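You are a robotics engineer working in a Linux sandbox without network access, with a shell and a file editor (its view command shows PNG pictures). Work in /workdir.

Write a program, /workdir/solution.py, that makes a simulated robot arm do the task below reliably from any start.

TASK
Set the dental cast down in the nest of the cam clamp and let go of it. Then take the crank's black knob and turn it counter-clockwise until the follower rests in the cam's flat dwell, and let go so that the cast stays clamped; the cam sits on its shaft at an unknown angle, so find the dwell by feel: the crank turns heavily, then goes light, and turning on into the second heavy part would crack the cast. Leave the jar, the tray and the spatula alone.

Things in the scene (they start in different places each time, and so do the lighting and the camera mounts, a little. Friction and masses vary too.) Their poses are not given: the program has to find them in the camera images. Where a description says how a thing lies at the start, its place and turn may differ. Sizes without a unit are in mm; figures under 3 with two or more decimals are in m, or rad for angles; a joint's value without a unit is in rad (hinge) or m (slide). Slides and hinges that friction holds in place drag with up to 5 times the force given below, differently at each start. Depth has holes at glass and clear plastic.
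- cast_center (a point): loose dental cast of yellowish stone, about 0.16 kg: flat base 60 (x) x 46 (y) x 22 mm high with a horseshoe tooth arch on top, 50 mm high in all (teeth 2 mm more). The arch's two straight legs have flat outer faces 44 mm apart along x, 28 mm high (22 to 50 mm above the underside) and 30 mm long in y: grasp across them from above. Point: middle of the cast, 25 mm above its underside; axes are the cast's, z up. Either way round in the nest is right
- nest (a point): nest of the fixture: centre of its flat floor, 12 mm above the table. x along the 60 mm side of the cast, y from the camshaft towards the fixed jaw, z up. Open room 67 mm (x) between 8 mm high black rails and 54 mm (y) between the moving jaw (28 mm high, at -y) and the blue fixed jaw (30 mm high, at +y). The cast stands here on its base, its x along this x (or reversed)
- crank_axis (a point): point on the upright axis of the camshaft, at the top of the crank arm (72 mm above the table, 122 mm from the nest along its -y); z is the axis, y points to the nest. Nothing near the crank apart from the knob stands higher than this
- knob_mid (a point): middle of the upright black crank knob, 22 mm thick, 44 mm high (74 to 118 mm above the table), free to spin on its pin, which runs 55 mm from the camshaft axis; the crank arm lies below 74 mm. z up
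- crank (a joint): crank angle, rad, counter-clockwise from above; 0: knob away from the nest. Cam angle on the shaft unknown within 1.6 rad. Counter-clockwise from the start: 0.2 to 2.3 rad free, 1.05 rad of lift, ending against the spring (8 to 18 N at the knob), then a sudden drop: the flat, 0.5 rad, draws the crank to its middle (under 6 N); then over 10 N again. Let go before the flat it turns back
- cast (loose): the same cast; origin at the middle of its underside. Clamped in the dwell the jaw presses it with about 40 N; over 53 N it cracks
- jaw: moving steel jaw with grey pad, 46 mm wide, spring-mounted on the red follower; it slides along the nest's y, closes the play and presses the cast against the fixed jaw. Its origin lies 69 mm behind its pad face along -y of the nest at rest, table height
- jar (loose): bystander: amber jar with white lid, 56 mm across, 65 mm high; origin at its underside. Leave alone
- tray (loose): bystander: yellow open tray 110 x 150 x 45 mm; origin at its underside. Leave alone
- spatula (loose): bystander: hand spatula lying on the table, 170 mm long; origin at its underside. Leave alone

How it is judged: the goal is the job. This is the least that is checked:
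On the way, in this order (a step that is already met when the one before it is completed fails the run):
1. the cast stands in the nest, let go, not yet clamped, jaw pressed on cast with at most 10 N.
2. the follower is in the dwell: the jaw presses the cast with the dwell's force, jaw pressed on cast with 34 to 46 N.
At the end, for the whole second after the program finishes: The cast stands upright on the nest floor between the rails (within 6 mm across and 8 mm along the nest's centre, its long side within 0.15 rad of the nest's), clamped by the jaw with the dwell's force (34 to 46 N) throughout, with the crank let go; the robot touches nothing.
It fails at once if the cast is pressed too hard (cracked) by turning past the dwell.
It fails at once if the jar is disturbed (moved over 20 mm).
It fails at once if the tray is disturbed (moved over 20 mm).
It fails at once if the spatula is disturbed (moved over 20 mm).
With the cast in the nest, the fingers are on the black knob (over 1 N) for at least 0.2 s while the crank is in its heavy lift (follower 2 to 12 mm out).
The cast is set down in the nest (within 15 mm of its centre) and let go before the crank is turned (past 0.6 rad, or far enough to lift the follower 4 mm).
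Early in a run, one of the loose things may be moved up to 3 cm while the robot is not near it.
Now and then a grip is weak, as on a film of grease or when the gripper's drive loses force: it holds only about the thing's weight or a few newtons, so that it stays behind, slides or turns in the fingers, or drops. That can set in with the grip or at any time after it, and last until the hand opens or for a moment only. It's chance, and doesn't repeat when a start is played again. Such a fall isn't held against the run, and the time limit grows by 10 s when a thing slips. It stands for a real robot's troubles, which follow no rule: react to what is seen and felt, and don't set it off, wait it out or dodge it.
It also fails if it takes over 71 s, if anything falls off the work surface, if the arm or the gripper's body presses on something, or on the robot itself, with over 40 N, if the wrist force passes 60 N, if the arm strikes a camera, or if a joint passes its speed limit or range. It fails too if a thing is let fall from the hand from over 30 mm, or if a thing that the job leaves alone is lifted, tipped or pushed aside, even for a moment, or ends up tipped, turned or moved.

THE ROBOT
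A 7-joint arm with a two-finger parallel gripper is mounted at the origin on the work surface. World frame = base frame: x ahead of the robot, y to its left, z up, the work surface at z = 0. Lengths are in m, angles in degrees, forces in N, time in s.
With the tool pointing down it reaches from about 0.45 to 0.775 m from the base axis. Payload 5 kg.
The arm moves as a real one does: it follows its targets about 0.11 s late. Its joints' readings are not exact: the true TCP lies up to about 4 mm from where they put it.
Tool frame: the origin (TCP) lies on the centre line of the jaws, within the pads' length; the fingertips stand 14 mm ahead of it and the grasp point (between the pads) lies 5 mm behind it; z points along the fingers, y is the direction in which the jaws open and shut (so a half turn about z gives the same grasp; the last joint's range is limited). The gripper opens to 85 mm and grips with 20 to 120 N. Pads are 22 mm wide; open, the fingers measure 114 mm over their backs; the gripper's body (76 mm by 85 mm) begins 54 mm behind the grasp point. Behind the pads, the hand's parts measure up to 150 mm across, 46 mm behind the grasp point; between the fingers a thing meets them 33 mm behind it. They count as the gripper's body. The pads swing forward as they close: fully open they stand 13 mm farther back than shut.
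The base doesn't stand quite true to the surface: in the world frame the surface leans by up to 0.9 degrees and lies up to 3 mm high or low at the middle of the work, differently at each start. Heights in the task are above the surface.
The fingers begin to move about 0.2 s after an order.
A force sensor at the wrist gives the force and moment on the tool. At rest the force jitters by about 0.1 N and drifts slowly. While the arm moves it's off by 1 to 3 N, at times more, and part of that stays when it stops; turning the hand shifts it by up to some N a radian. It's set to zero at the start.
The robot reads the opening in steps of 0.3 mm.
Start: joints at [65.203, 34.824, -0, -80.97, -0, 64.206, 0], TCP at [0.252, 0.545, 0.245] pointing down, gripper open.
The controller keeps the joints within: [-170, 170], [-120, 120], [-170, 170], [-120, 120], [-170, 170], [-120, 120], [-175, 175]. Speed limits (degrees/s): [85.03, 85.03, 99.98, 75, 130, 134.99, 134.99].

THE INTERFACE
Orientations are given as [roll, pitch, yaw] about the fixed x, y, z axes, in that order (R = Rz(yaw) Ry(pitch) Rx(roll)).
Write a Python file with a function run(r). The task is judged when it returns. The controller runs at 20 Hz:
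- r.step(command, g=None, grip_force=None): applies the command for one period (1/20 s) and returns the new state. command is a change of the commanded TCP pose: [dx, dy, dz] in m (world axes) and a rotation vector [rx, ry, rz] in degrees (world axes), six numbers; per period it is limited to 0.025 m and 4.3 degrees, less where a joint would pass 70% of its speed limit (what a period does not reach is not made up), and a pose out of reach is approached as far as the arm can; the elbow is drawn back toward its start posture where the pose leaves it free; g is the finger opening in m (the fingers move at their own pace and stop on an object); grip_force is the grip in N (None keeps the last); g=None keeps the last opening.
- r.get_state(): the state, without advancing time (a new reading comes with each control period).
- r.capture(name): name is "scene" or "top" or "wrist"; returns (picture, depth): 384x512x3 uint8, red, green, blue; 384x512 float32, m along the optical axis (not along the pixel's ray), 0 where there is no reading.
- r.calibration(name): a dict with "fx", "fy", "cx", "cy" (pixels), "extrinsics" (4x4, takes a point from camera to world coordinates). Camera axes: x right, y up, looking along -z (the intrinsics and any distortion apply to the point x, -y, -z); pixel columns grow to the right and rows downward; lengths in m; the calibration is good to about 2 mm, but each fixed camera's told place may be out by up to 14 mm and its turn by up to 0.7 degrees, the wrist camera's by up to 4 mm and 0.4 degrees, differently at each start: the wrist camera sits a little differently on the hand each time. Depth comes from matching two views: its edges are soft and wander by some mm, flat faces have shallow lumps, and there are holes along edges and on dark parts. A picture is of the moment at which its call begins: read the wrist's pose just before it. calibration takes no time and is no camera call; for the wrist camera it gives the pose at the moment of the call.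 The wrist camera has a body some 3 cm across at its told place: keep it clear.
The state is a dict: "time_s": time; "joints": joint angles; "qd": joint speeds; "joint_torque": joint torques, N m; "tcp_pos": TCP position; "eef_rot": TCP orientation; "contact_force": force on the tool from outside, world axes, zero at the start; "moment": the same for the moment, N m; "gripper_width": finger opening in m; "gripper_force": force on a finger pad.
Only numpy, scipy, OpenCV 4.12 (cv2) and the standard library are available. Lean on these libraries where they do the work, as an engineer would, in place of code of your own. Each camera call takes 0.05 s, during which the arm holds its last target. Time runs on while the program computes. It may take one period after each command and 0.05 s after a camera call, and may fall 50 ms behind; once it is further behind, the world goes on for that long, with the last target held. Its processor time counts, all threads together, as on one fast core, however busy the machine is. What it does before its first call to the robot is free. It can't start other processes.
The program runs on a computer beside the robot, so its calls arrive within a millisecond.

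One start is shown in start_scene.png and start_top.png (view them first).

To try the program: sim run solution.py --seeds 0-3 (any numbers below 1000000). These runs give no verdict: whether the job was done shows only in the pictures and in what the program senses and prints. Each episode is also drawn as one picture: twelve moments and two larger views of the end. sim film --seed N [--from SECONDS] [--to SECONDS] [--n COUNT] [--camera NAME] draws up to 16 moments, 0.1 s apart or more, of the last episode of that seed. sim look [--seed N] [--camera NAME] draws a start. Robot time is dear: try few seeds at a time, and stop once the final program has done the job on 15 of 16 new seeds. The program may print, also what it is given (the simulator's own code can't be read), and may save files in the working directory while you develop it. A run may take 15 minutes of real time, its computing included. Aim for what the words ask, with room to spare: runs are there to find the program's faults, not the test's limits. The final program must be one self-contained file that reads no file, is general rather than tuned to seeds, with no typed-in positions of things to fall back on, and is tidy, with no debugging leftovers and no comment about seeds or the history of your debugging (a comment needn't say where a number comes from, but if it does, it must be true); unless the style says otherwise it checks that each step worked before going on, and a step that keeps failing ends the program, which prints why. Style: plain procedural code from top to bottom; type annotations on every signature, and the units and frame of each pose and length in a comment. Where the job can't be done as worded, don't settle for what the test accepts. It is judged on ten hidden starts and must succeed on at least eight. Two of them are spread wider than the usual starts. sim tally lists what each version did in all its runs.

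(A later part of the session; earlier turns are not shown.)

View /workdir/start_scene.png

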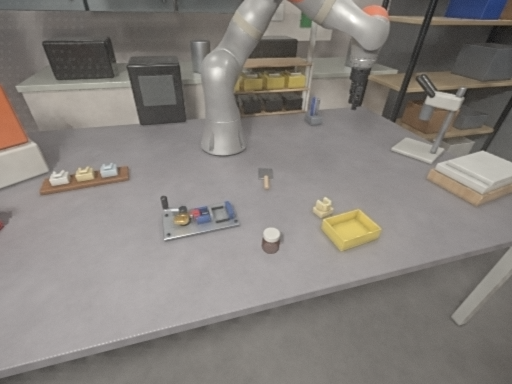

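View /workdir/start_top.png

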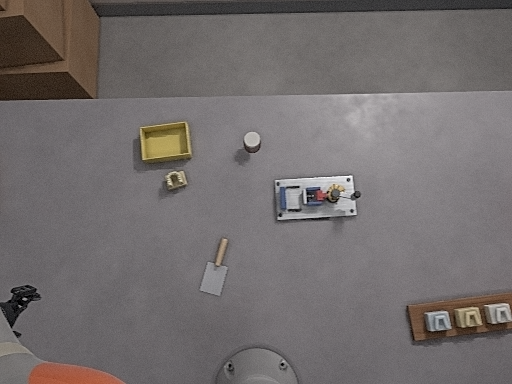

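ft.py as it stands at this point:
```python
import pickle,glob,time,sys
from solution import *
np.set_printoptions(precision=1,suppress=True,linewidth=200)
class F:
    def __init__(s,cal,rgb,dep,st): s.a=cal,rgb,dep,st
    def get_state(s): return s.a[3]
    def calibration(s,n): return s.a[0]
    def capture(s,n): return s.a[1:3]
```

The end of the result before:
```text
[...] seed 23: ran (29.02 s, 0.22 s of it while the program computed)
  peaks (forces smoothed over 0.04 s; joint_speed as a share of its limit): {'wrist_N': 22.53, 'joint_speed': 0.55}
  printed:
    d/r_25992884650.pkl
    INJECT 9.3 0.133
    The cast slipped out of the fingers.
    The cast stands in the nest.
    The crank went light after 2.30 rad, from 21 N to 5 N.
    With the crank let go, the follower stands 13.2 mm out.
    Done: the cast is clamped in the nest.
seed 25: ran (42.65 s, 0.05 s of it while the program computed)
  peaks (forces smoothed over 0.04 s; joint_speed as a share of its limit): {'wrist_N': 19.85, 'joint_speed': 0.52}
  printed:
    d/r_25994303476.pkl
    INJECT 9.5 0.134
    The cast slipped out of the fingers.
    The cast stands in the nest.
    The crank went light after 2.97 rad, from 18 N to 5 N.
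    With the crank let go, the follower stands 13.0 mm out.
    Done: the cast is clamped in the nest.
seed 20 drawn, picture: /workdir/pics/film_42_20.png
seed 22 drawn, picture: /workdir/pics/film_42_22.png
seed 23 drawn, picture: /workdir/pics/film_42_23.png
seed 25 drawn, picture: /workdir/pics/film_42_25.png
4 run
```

```bash
cd /workdir; for f in 25993021278 25992898890 25994303476; do python3 - <<E
from ft import *
log,sh=pickle.load(open('d/r_$f.pkl','rb'))
print(max(180-np.degrees(tilt(tool_pose(s))) for c,g,s in log), max(np.linalg.norm(s['contact_force']) for c,g,s in log if s['time_s']<27))
E
done; cat solution.py; awk 'length>100' solution.py
```

View /workdir/pics/film_42_20.png

```text
25.496948965386565 7.8055148489358706
7.693824214426002 6.121228510769227
0.2839593785455179 14.14125521906752
"""Set the dental cast in the cam clamp's nest and crank the cam into its dwell by feel.

Lengths are in m, angles in rad, forces in N and times in s. A pose is a 4x4 matrix that takes
points from the thing's frame to the world (robot base) frame unless a comment says otherwise.
A "height" is measured from the table; "z" is the world coordinate.
Tool frame: origin at the TCP, z along the fingers, y the closing direction, wrist camera at +x.
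Cast frame: origin at the middle of the underside, x along the long side, z up, arch closed at +y.
Nest frame: origin at the centre of the floor, y towards the fixed jaw, z up.
"""
from typing import Any, NamedTuple

import cv2
import numpy as np
from scipy import ndimage
from scipy.optimize import least_squares
from scipy.spatial.transform import Rotation

PERIOD = 0.05                       # s, one control period
WRIST_RANGE = np.radians(165)       # rad, usable hand yaw either side of the arm's bearing

NEST_HEIGHT = 0.012                 # m above the table
FIXED_JAW_HEIGHT = 0.042            # m above the table, top face
HUB_HEIGHT = 0.072                  # m above the table, top face
FIXED_JAW_Y = 0.035                 # m, nest frame, middle of the fixed jaw
HUB_Y = -0.122                      # m, nest frame, camshaft axis
HUB_RADIUS = 0.014                  # m
CRANK_RADIUS = 0.055                # m, camshaft axis to knob axis
KNOB_WIDTH = 0.022                  # m
ARCH_WIDTH = 0.044                  # m, across the legs

CAST_MIDDLE = np.array([0.0, 0.0, 0.030])       # m, cast frame, middle of what the camera sees
CAST_GRASP = np.array([0.0, -0.004, 0.041])     # m, cast frame, TCP when gripping the legs
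KNOB_GRASP_HEIGHT = 0.100           # m above the table, TCP when gripping the knob
LOOK_HEIGHT = 0.175                 # m above the table, TCP for looking and travel; clears the knob
OPEN = 0.085                        # m, finger opening that keeps the camera's view free
CAST_OPENING = 0.062                # m, finger opening around the arch
KNOB_OPENING = 0.050                # m, finger opening around the knob
CAST_GRIP = 22.0                    # N
KNOB_GRIP = 50.0                    # N

HEAVY = 5.5                         # N at the knob, over the free drag, when the spring bears
DROP = 8.0                          # N, least fall of the force at the knob that marks the flat
JAMMED = 36.0                       # N at the knob, more than the lift ever takes
HEAVY_SPAN = 0.75                   # rad from where the spring bears to the middle of the flat
INTO_DWELL = 0.18                   # rad turned on after the drop is felt; the flat is 0.5 rad
CLAMPED_LIFT = 0.0102               # m of follower travel: 8 mm closes the play, the dwell is 12
ATTEMPTS = 4


class Failure(Exception):
    """A step cannot be completed; the message says why."""


class View(NamedTuple):
    points: np.ndarray      # m, world frame, one point per pixel
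    height: np.ndarray      # m above the table per pixel, NaN where there is no depth
    hsv: np.ndarray         # OpenCV hue, saturation and value per pixel
    smooth: np.ndarray      # pixels that are not on a depth edge
    table: np.ndarray       # (a, b, c) of the table plane z = a x + b y + c, world frame, m
    tool: np.ndarray        # tool pose when the picture was taken


# ---------------------------------------------------------------- geometry

def wrap(angle: float) -> float:
    """The same angle (rad) within -pi..pi."""
    return (angle + np.pi) % (2 * np.pi) - np.pi


def bearing(vector: np.ndarray) -> float:
    """Angle (rad) of a vector's x, y part, counter-clockwise from x."""
    return float(np.arctan2(vector[1], vector[0]))


def direction(angle: float) -> np.ndarray:
    """Level unit vector at an angle (rad) counter-clockwise from x."""
    return np.array([np.cos(angle), np.sin(angle), 0.0])


def make_pose(position: np.ndarray, rotation: Rotation) -> np.ndarray:
    """Pose from a position (m) and a rotation, both in the parent frame."""
    pose = np.eye(4)
    pose[:3, :3], pose[:3, 3] = rotation.as_matrix(), position
    return pose


def to_world(pose: np.ndarray, points: np.ndarray) -> np.ndarray:
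    """Points (m) from the pose's own frame to its parent frame."""
    return points @ pose[:3, :3].T + pose[:3, 3]


def to_local(pose: np.ndarray, points: np.ndarray) -> np.ndarray:
    """Points (m) from the pose's parent frame to its own frame."""
    return (points - pose[:3, 3]) @ pose[:3, :3]


def raised(pose: np.ndarray, rise: float) -> np.ndarray:
    """The pose shifted by rise (m) along world z."""
    return make_pose(np.array([0.0, 0.0, rise]), Rotation.identity()) @ pose


def backed_off(tool: np.ndarray, distance: float) -> np.ndarray:
    """The tool pose drawn back along its fingers by a distance (m)."""
    return tool @ make_pose(np.array([0.0, 0.0, -distance]), Rotation.identity())


def tilt(pose: np.ndarray) -> float:
    """Angle (rad) between the pose's z axis and straight up."""
    return float(np.arccos(np.clip(pose[2, 2], -1.0, 1.0)))


def above_table(table: np.ndarray, place: np.ndarray, height: float) -> np.ndarray:
    """World point (m) at a height (m) above the table at the x, y of place (m, world)."""
    return np.array([place[0], place[1], table @ [place[0], place[1], 1.0] + height])


def hand_down(position: np.ndarray, yaw: float) -> np.ndarray:
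    """Tool pose pointing down at position (m, world), its yaw (rad) kept in the wrist's range."""
    yaw = bearing(position) + np.clip(wrap(yaw - bearing(position)), -WRIST_RANGE, WRIST_RANGE)
    return make_pose(position, Rotation.from_euler("xyz", [np.pi, 0.0, yaw]))


def wrist_turn(tool: np.ndarray) -> float:
    """Yaw (rad) of a tool pose relative to the arm's bearing: about minus the last joint."""
    return wrap(bearing(tool[:3, 0]) - bearing(tool[:3, 3]))


def hand_fixed_error(first: np.ndarray, first_tool: np.ndarray,
                     second: np.ndarray, second_tool: np.ndarray) -> np.ndarray:
    """Tool-frame error of a sensor that gave two world readings of one thing at two hand yaws."""
    error = np.linalg.solve((first_tool - second_tool)[:2, :2], (first - second)[:2])
    return np.append(error, 0.0)


# ---------------------------------------------------------------- motion

def tool_pose(state: dict) -> np.ndarray:
    """Measured tool pose."""
    return make_pose(state["tcp_pos"], Rotation.from_euler("xyz", state["eef_rot"], degrees=True))


def step_between(r: Any, start: np.ndarray, end: np.ndarray) -> dict:
    """Command the change from one tool pose to the next for one period."""
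    turn = Rotation.from_matrix(end[:3, :3] @ start[:3, :3].T).as_rotvec(degrees=True)
    return r.step(np.concatenate([end[:3, 3] - start[:3, 3], turn]))


def hold(r: Any, seconds: float) -> np.ndarray:
    """Hold still and return the mean wrist force (N, world axes) of the last few periods."""
    forces = [r.step(np.zeros(6))["contact_force"] for _ in range(round(seconds / PERIOD))]
    return np.mean(forces[-3:], axis=0)


def plan(start: np.ndarray, goal: np.ndarray, speed: float) -> list[np.ndarray]:
    """Tool poses, one per period, sweeping round the base at no more than speed (m/s)."""
    a, b = (np.array([np.hypot(*p[:2, 3]), bearing(p[:3, 3]), p[2, 3]]) for p in (start, goal))
    reach, sweep, climb = b - a     # m, rad, m
    twist = wrist_turn(goal) - wrist_turn(start)
    yawed = Rotation.from_euler("z", sweep + twist) * Rotation.from_matrix(start[:3, :3])
    lean = (yawed.inv() * Rotation.from_matrix(goal[:3, :3])).as_rotvec()
    seconds = max(np.linalg.norm([reach, sweep * max(a[0], b[0]), climb]) / speed,
                  abs(reach) / 0.14, abs(climb) / 0.2, abs(sweep) / 0.75, abs(twist) / 1.4,
                  abs(sweep + twist) / 1.4, np.linalg.norm(lean) / 0.5)
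    pace = np.convolve(np.ones(int(seconds / PERIOD) + 1), np.hanning(8)[1:-1])
    path = [start]
    for share in np.cumsum(pace) / pace.sum():
        radius, angle, z = a + share * (b - a)
        rotation = (Rotation.from_euler("z", share * (sweep + twist))
                    * Rotation.from_matrix(start[:3, :3]) * Rotation.from_rotvec(share * lean))
        path.append(make_pose(radius * direction(angle) + [0.0, 0.0, z], rotation))
    return path


def move(r: Any, goal: np.ndarray, speed: float = 0.4, max_force: float = 25.0,
         max_slip: float = np.inf) -> bool:
    """Move the tool to a pose at speed (m/s) and come to rest there.

    Stops short and returns False if the upward force grows by max_force (N)
    or the finger opening changes by max_slip (m).
    """
    state = rest = r.get_state()
    for _ in range(2):
        path = plan(tool_pose(state), goal, speed)
        for here, there in zip(path, path[1:]):
            state = step_between(r, here, there)
            if (state["contact_force"][2] - rest["contact_force"][2] > max_force
                    or abs(state["gripper_width"] - rest["gripper_width"]) > max_slip):
                if speed < 0.1:     # slow enough to cancel the arm's lag without a jolt
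                    step_between(r, there, tool_pose(state))
                hold(r, 0.4)
                return False
        hold(r, 0.25)
        state = r.get_state()
        if np.linalg.norm(state["tcp_pos"] - goal[:3, 3]) < 0.002:
            break
    return True


def rise_to(r: Any, z: float) -> None:
    """Lift the tool straight up to world z (m) if it is lower."""
    tool = tool_pose(r.get_state())
    if tool[2, 3] < z - 0.005:
        move(r, raised(tool, z - tool[2, 3]))


def set_fingers(r: Any, opening: float, force: float) -> None:
    """Drive the fingers to an opening (m) with a force (N) and wait until they stop."""
    widths = [r.step(np.zeros(6), opening, force)["gripper_width"] for _ in range(8)]
    while np.ptp(widths[-3:]) > 0.0005 and len(widths) < 40:
        widths.append(r.step(np.zeros(6))["gripper_width"])


def grips(state: dict, width: float) -> bool:
    """Whether the fingers stand at the width (m) of the thing they should hold."""
    return abs(state["gripper_width"] - width) < 0.004


def is_empty(r: Any) -> bool:
    """Whether the fingers have closed too far to have the cast between them."""
    return r.get_state()["gripper_width"] < ARCH_WIDTH / 2


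# ---------------------------------------------------------------- perception

def look(r: Any, camera: str, table: np.ndarray | None = None) -> View:
    """Take a picture; the table plane (see View) is fitted to it unless one is given."""
    tool, calibration = tool_pose(r.get_state()), r.calibration(camera)
    picture, depth = r.capture(camera)
    rows, columns = np.indices(depth.shape)
    rays = np.dstack([(columns - calibration["cx"]) / calibration["fx"],
                      (calibration["cy"] - rows) / calibration["fy"], -np.ones(depth.shape)])
    points = to_world(np.asarray(calibration["extrinsics"]), rays * depth[..., None])
    if table is None:
        low = points[::4, ::4][(depth[::4, ::4] > 0) & (abs(points[::4, ::4, 2]) < 0.04)]
        if len(low) < 500:
            raise Failure(f"the {camera} camera does not see the table")
        terms = np.column_stack([low[:, :2], np.ones(len(low))])
        table = np.array([0.0, 0.0, np.percentile(low[:, 2], 35)])
        for band in (0.008, 0.005, 0.004, 0.003, 0.003):    # m
            flat = abs(terms @ table - low[:, 2]) < band
            table = np.linalg.lstsq(terms[flat], low[flat, 2], rcond=None)[0]
    height = np.where(depth > 0, points[..., 2] - points[..., :2] @ table[:2] - table[2], np.nan)
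    smooth = cv2.morphologyEx(depth, cv2.MORPH_GRADIENT, np.ones((3, 3))) < 0.014     # m
    hsv = cv2.cvtColor(cv2.blur(picture, (3, 3)), cv2.COLOR_RGB2HSV)
    return View(points, height, hsv, smooth, table, tool)


def blobs(mask: np.ndarray, least: int) -> list[np.ndarray]:
    """The connected parts of a pixel mask that have at least so many pixels, largest first."""
    labels, _ = ndimage.label(mask)
    sizes = np.bincount(labels.ravel())
    return [labels == i for i in np.argsort(-sizes) if i > 0 and sizes[i] >= least]


def footprint(points: np.ndarray) -> tuple[np.ndarray, np.ndarray]:
    """Centre (m, world x, y) and short and long side (m) of the box round points seen from above."""
    centre, sides, _ = cv2.minAreaRect(points[:, :2].astype(np.float32))
    return np.array(centre), np.sort(sides)


def distance_from(view: View, place: np.ndarray) -> np.ndarray:
    """Level distance (m) of every pixel's point from place (m, world)."""
    return np.linalg.norm(view.points[..., :2] - place[:2], axis=-1)


def is_blue(view: View) -> np.ndarray:
    """Pixels with the colour of the fixed jaw and the follower's guides."""
    return cv2.inRange(view.hsv, (100, 60, 25), (128, 255, 255)) > 0


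def is_stone(view: View) -> np.ndarray:
    """Pixels with the colour of the cast, which is paler than the tray and the brass cam."""
    return cv2.inRange(view.hsv, (12, 32, 40), (35, 120, 255)) > 0


def stone_faces(view: View) -> np.ndarray:
    """Stone-coloured pixels of a close view, without the fringe that bleeds onto other things."""
    return ndimage.binary_erosion(ndimage.binary_closing(is_stone(view) & (view.hsv[..., 1] > 41)))


def in_reach(view: View) -> np.ndarray:
    """Pixels of things that stand on the table in front of the robot, within or near its reach."""
    radius = distance_from(view, np.zeros(2))
    return ((radius > 0.3) & (radius < 0.9) & (view.points[..., 0] > 0.1)
            & (view.height > 0.007) & (view.height < 0.14))


def survey_fixture(top: View) -> np.ndarray:
    """Rough nest pose from the top camera: the plate-sized thing with blue parts."""
    things = [b for b in blobs(in_reach(top), 800) if footprint(top.points[b])[1][0] > 0.11]
    blue = is_blue(top) & (top.height > 0.02)
    plate = max(things, key=lambda b: np.sum(b & blue), default=None)
    if plate is None or np.sum(plate & blue) < 10:
        raise Failure("the top camera does not show the fixture")
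    outline = top.points[plate][:, :2]
    centre = outline.mean(axis=0)
    along = np.linalg.svd(outline - centre, full_matrices=False)[2][0]
    along *= np.sign(along @ (top.points[plate & blue][:, :2].mean(axis=0) - centre))
    nest = above_table(top.table, centre + 0.06 * along, NEST_HEIGHT)   # 0.06 m off the middle
    return make_pose(nest, Rotation.from_euler("z", bearing(along) - np.pi / 2))


def survey_cast(top: View) -> np.ndarray:
    """Rough place of the cast (m, world) from the top camera: a lone stone-coloured lump."""
    standing = in_reach(top) & (top.height > 0.028) & (top.hsv[..., 1] < 95)    # not the tray
    best, best_misfit = None, 0.6
    for blob in blobs(standing, 50):
        centre, sides = footprint(top.points[blob])
        misfit = (np.mean(~is_stone(top)[blob]) + 15 * np.abs(sides - 0.05).max()
< truncated lines 313-511 >
...                           (0.0, 0.1, 0.23), (0.0, -0.1, 0.23)):      # m, hand's axes
        spot = place + ahead * direction(yaw) + aside * direction(yaw + np.pi / 2)
        spot = np.clip(np.hypot(*spot[:2]), 0.42, 0.76) * direction(bearing(spot))
        move(r, hand_down(above_table(table, spot, height), yaw))
        view = look(r, "wrist")
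        cast = find_cast(view)
        if cast is not None:
            return cast, view
    raise Failure("the wrist camera does not show the cast")


def grasp_cast(r: Any, view: View, cast: np.ndarray, nest: np.ndarray) -> np.ndarray | None:
    """Grip the arch's legs. Returns the cast's pose in the tool frame, or None if it missed.

    If the cast has tipped about its long side, the hand leans by half of that now
    and by the other half, the opposite way, when it sets the cast down.
    """
    if tilt(cast) < np.radians(4):
        level = Rotation.from_euler("z", bearing(cast[:3, 0]))
        cast = make_pose(to_world(cast, CAST_MIDDLE) - level.apply(CAST_MIDDLE), level)
    tipped = np.arctan2(cast[2, 1], cast[2, 2])     # rad, about the cast's x
    if abs(tipped) > np.radians(100) or abs(cast[2, 0]) > np.sin(np.radians(40)):
        raise Failure("the cast lies on its end or its teeth, where its legs cannot be gripped")
    lean = -tipped / 2 if abs(tipped) > np.radians(20) else 0.0     # rad, hand against the cast
    point = CAST_GRASP + [0.0, 0.0, 0.005 * abs(lean)]      # m, keeps the pads' corners off the base
    either_way = [cast @ make_pose(point, Rotation.from_euler("xzx", [np.pi, turn, lean]))
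                  for turn in (np.pi / 2, -np.pi / 2)]
    deepest = min((pose for pose in either_way if abs(wrist_turn(pose)) < WRIST_RANGE),
                  key=lambda pose: abs(wrap(bearing(pose[:3, 0]) - placing_yaw(nest))))
    for opening, higher in ((CAST_OPENING, 0.0), (0.054, 0.0), (0.054, 0.008), (0.054, 0.014)):  # m
        grasp = backed_off(deepest, higher)
        if hand_fits(view, cast, grasp, opening):
            break
    else:
        raise Failure("there is no room for the hand beside the cast")

    r.step(np.zeros(6), opening, CAST_GRIP)
    if not (move(r, backed_off(grasp, 0.045), max_force=12.0)
            and move(r, grasp, speed=0.06, max_force=8.0)):
        print("The fingers met something on the way to the cast.")
        return None
    set_fingers(r, 0.0, CAST_GRIP)
    if not grips(r.get_state(), ARCH_WIDTH):
        print("The fingers did not close on the arch.")
        return None
    return np.linalg.inv(grasp) @ cast


def placing_pose(held: np.ndarray, nest: np.ndarray) -> np.ndarray:
    """Tool pose that stands the held cast (pose in the tool frame) in the middle of the nest."""
    rotation = Rotation.from_euler("xyz", [np.pi, 0.0, placing_yaw(nest)])
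    pitch = np.arctan2(held[0, 2], -held[2, 2])     # rad, cast's turn between the pads
    if abs(pitch) > np.radians(3):
        rotation = rotation * Rotation.from_euler("y", pitch)
    return make_pose(to_world(nest, CAST_MIDDLE) - rotation.apply(to_world(held, CAST_MIDDLE)),
                     rotation)


def carrying_z(top: View, start: np.ndarray, goal: np.ndarray, cast: np.ndarray) -> float:
    """TCP z (m, world) at which the cast clears all between the tool poses start and goal.

    cast is where the top camera saw the cast itself (m, world).
    """
    tall = in_reach(top) & (top.height > FIXED_JAW_HEIGHT) & (distance_from(top, cast) > 0.05)
    route = np.array([pose[:2, 3] for pose in plan(start, goal, 0.3)])
    gaps = np.linalg.norm(top.points[tall][:, None, :2] - route, axis=-1).min(axis=1)
    highest = top.height[tall][gaps < 0.07].max(initial=0.048)      # m, tray and jaws at least
    return max(goal[2, 3] - NEST_HEIGHT + highest + 0.02, start[2, 3] + 0.035)


def lower_into_nest(r: Any, held: np.ndarray, nest: np.ndarray, table: np.ndarray) -> bool:
    """From above the nest, lower the held cast (pose in the tool frame) until it is seated.

    The arm is stiff, so it creeps over the last millimetres. It stops whenever the cast's weight
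    goes or the fingers move, and aims afresh, since the cast may have slid or turned in them.
    """
    for stop in range(7):
        view = look(r, "wrist", table)
        held = find_held_cast(view, held)
        if held is None:
            return False
        if is_seated(view.tool @ held, nest):
            return True
        goal = placing_pose(held, nest)
        if is_empty(r) or tilt(goal) < np.radians(128):
            return False
        gap = view.tool[2, 3] - goal[2, 3]      # m, cast above the floor
        legs = []                               # (m above the floor, m/s, N allowed)
        if gap > 0.038 or np.linalg.norm((view.tool - goal)[:2, 3]) > 0.002:
            legs.append((min(gap + 0.003, 0.036), 0.05, 6.0))
        touch = 1.3 + 0.3 * stop                # N, grows in case the sensor's drift stopped it
        legs += [(0.008, 0.02, touch)] if gap > 0.012 else [(0.002, 0.008, touch),
                                                            (-0.003, 0.002, touch)]
        for clearance, speed, force in legs:
            if not move(r, raised(goal, clearance), speed, force, max_slip=0.0015):
                break
    return False


def carry_to_nest(r: Any, top: View, first_place: np.ndarray, held: np.ndarray,
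                  nest: np.ndarray, table: np.ndarray) -> None:
    """Take the gripped cast (pose in the tool frame) to the nest, leaving it safe to let go of.

    first_place is where the top camera saw the cast (m, world).
    """
    start, goal = tool_pose(r.get_state()), placing_pose(held, nest)
    z = carrying_z(top, start, goal, first_place)
    over_start, over_goal = raised(start, z - start[2, 3]), raised(goal, z - goal[2, 3])
    if (move(r, over_start, speed=0.15, max_slip=0.02)
            and move(r, over_goal, speed=0.3, max_slip=0.02)
            and lower_into_nest(r, held, nest, table)):
        return
    if is_empty(r) or len(stone_in_hand(look(r, "wrist", table))) < 1000:
        print("The cast slipped out of the fingers.")
        return
    print("The cast does not sit right; putting it back to grip it afresh.")
    rise_to(r, z)
    for pose, speed, force in ((over_start, 0.3, 8.0), (raised(start, 0.028), 0.06, 4.0),
                               (start, 0.007, 2.0)):        # m/s, N
        if not move(r, pose, speed, force, max_slip=0.005):
            return


def load_cast(r: Any, top: View, nest: np.ndarray, table: np.ndarray) -> None:
    """Bring the cast to the nest and let go of it; ends looking down on it."""
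    first_place = survey_cast(top)
    cast, view = locate_cast(r, first_place, placing_yaw(nest), table)
    for _ in range(ATTEMPTS):
        held = grasp_cast(r, view, cast, nest)
        if held is not None:
            carry_to_nest(r, top, first_place, held, nest, table)
        set_fingers(r, 0.056, CAST_GRIP)    # m, just clear of the arch
        tool = tool_pose(r.get_state())
        cast, view = locate_cast(r, tool[:3, 3], bearing(tool[:3, 0]), table)
        if is_seated(cast, nest):
            print("The cast stands in the nest.")
            return
    raise Failure(f"the cast is not in the nest after {ATTEMPTS} attempts")


# ---------------------------------------------------------------- the crank

def grasp_knob(r: Any, hub: np.ndarray, knob: float, table: np.ndarray,
               force_error: np.ndarray) -> np.ndarray | None:
    """Grip the knob, which lies at a bearing (rad, world) from the hub (m, world).

    Returns the force sensor's zero (N, world axes) less force_error (N, tool frame),
    or None if the grip failed.
    """
    position = above_table(table, hub + CRANK_RADIUS * direction(knob), KNOB_GRASP_HEIGHT)
    # The wrist starts well back from its middle, to have room for the turn.
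    yaw = min((knob, knob + np.pi), key=lambda y: abs(wrap(y - bearing(position)) + 1.2))
    grasp = hand_down(position, yaw)
    r.step(np.zeros(6), KNOB_OPENING, KNOB_GRIP)
    if not (move(r, raised(grasp, 0.045)) and move(r, grasp, speed=0.08, max_force=8.0)):
        print("The fingers met something on the way to the knob.")
        return None
    force_zero = hold(r, 0.15) - grasp[:3, :3] @ force_error
    set_fingers(r, 0.0, KNOB_GRIP)
    if not grips(r.get_state(), KNOB_WIDTH):
        print("The fingers did not close on the knob.")
        return None
    return force_zero


def turn_to_dwell(r: Any, hub: np.ndarray, table: np.ndarray, force_zero: np.ndarray,
                  force_error: np.ndarray) -> bool:
    """Turn the gripped knob until the heavy lift is followed by the drop, and on into the flat.

    hub is the camshaft axis (m, world). The force sensor reads force_zero (N, world axes) plus
    force_error (N, tool frame) when nothing touches the hand. The hand turns with the crank, so
    that a pad pushes the knob, and gives way radially and vertically. Stops early if the grip is
    lost or the crank jams. Returns whether the heavy part was reached.
    """
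    state = r.get_state()
    width = state["gripper_width"]                      # m
    command = tool_pose(state)
    centre = np.append(hub[:2], command[2, 3])          # m, world, centre of the TCP's circle
    radius = np.linalg.norm(command[:3, 3] - centre)    # m
    angle = start = bearing(command[:3, 3] - centre)    # rad, world, crank as commanded
    start_yaw = wrist_turn(command) + bearing(command[:3, 3])       # rad, world
    stop = start + 3.5                                  # rad, world, beyond the latest drop
    give = np.zeros(3)                                  # m, world, yielded so far
    efforts: list[float] = []                           # N against the turn, one per period
    rate, level, heavy, dropped = 0.0, 0.0, False, False            # rad/s, N
    while angle < stop:
        tool = tool_pose(state)
        actual = angle + wrap(bearing(tool[:3, 3] - centre - give) - angle)     # rad, world
        force = state["contact_force"] - force_zero - tool[:3, :3] @ force_error
        efforts.append(-force @ direction(actual + np.pi / 2))
        effort = np.median(efforts[-3:])
        if abs(state["gripper_width"] - width) > 0.003:
            print("The knob slipped in the fingers.")
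            break
        if effort > JAMMED or np.linalg.norm(force) > 45.0:
            print("The crank is jammed.")
            break

        # The lift's force ripples, so the drop is judged against its highest running mean.
        free_drag = min(np.median(efforts[3:10]), 8.0) if len(efforts) > 5 else 8.0     # N
        level = max(level, np.mean(efforts[-6:]))
        if not heavy and effort > free_drag + HEAVY:
            heavy, stop = True, actual + HEAVY_SPAN
        if heavy and not dropped and effort < min(level - DROP, 0.4 * level):
            dropped, stop = True, actual + INTO_DWELL
            print(f"The crank went light after {actual - start:.2f} rad, "
                  f"from {level:.0f} N to {effort:.0f} N.")

        rate = min(rate + 0.1, 0.25 if heavy else 0.5)
        angle += rate * PERIOD
        for axis in (direction(actual), np.array([0.0, 0.0, 1.0])):
            excess = force @ axis - np.clip(force @ axis, -1.5, 1.5)    # N
            give = np.clip(give + 1.5e-5 * excess * axis, -0.008, 0.008)
        position = centre + give + radius * direction(angle)
        position[2] += radius * table[:2] @ (direction(angle) - direction(start))[:2]
        turned = np.clip(start_yaw + angle - start - bearing(position), -WRIST_RANGE, WRIST_RANGE)
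        goal = hand_down(position, bearing(position) + turned)
        state, command = step_between(r, command, goal), goal
    hold(r, 0.2)
    return heavy


def is_clamped(r: Any, nest: np.ndarray, follower_rest: float) -> bool:
    """Look whether the follower has stayed out, as it does only in the dwell, with the cast seated.

    follower_rest is the place of the follower's front (m, nest y) before the crank was turned.
    """
    nest, view = locate_nest(r, nest)
    lift = follower_front(view, nest) - follower_rest       # m
    print(f"With the crank let go, the follower stands {1e3 * lift:.1f} mm out.")
    cast = find_cast(view)
    if cast is None or not is_seated(cast, nest):
        raise Failure("the cast is no longer seen seated in the nest")
    return lift > CLAMPED_LIFT


def clamp_cast(r: Any, nest: np.ndarray, nest_view: View) -> None:
    """Crank the cam into its dwell and let go. nest is the pose that nest_view gave."""
    follower_rest = follower_front(nest_view, nest)
    first_hub = to_world(nest, np.array([0.0, HUB_Y, HUB_HEIGHT - NEST_HEIGHT]))
    first_force, first_tool = hold(r, 0.15), tool_pose(r.get_state())

    # Half a turn of the hand reveals the errors that the camera and force sensor carry with them.
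    rise_to(r, above_table(nest_view.table, first_hub, LOOK_HEIGHT - 0.02)[2])
    move(r, fixture_viewpoint(nest, placing_yaw(nest) + np.pi, HUB_Y))
    second_force, view = hold(r, 0.15), look(r, "wrist")
    second_hub = find_hub(view, first_hub)
    if second_hub is None:
        raise Failure("the wrist camera does not show the crank's hub")
    force_error = hand_fixed_error(first_force, first_tool, second_force, view.tool)
    camera_error = hand_fixed_error(first_hub, nest_view.tool, second_hub, view.tool)
    hub = second_hub - view.tool[:3, :3] @ camera_error
    table = (nest_view.table + view.table) / 2

    for _ in range(ATTEMPTS):
        knob = find_knob(view, hub + view.tool[:3, :3] @ camera_error)
        force_zero = grasp_knob(r, hub, knob, table, force_error)
        lifted = force_zero is not None and turn_to_dwell(r, hub, table, force_zero, force_error)
        set_fingers(r, KNOB_OPENING, KNOB_GRIP)
        yaw = bearing(tool_pose(r.get_state())[:3, 0])
        rise_to(r, above_table(table, hub, LOOK_HEIGHT - 0.02)[2])
        r.step(np.zeros(6), OPEN)
        if lifted and is_clamped(r, nest, follower_rest):
            return
        move(r, fixture_viewpoint(nest, yaw, HUB_Y))
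        view = look(r, "wrist")
    raise Failure(f"the cam is not in its dwell after {ATTEMPTS} attempts")


def run(r: Any) -> None:
    """Do the job, or print why it could not be done."""
    try:
        top = look(r, "top")
        nest, nest_view = locate_nest(r, survey_fixture(top))
        load_cast(r, top, nest, nest_view.table)
        clamp_cast(r, nest, nest_view)
        print("Done: the cast is clamped in the nest.")
    except Failure as failure:
        print(f"Stopped: {failure}.")
    """Centre (m, world x, y) and short and long side (m) of the box round points seen from above."""
    """Cast pose fitted to points (m, world) from a start pose, and the share of them it explains."""
        lambda u: cast_distance((local - u[:3] / 1e3) @ Rotation.from_rotvec(u[3:] / arm).as_matrix()
    point = CAST_GRASP + [0.0, 0.0, 0.005 * abs(lean)]      # m, keeps the pads' corners off the base
```

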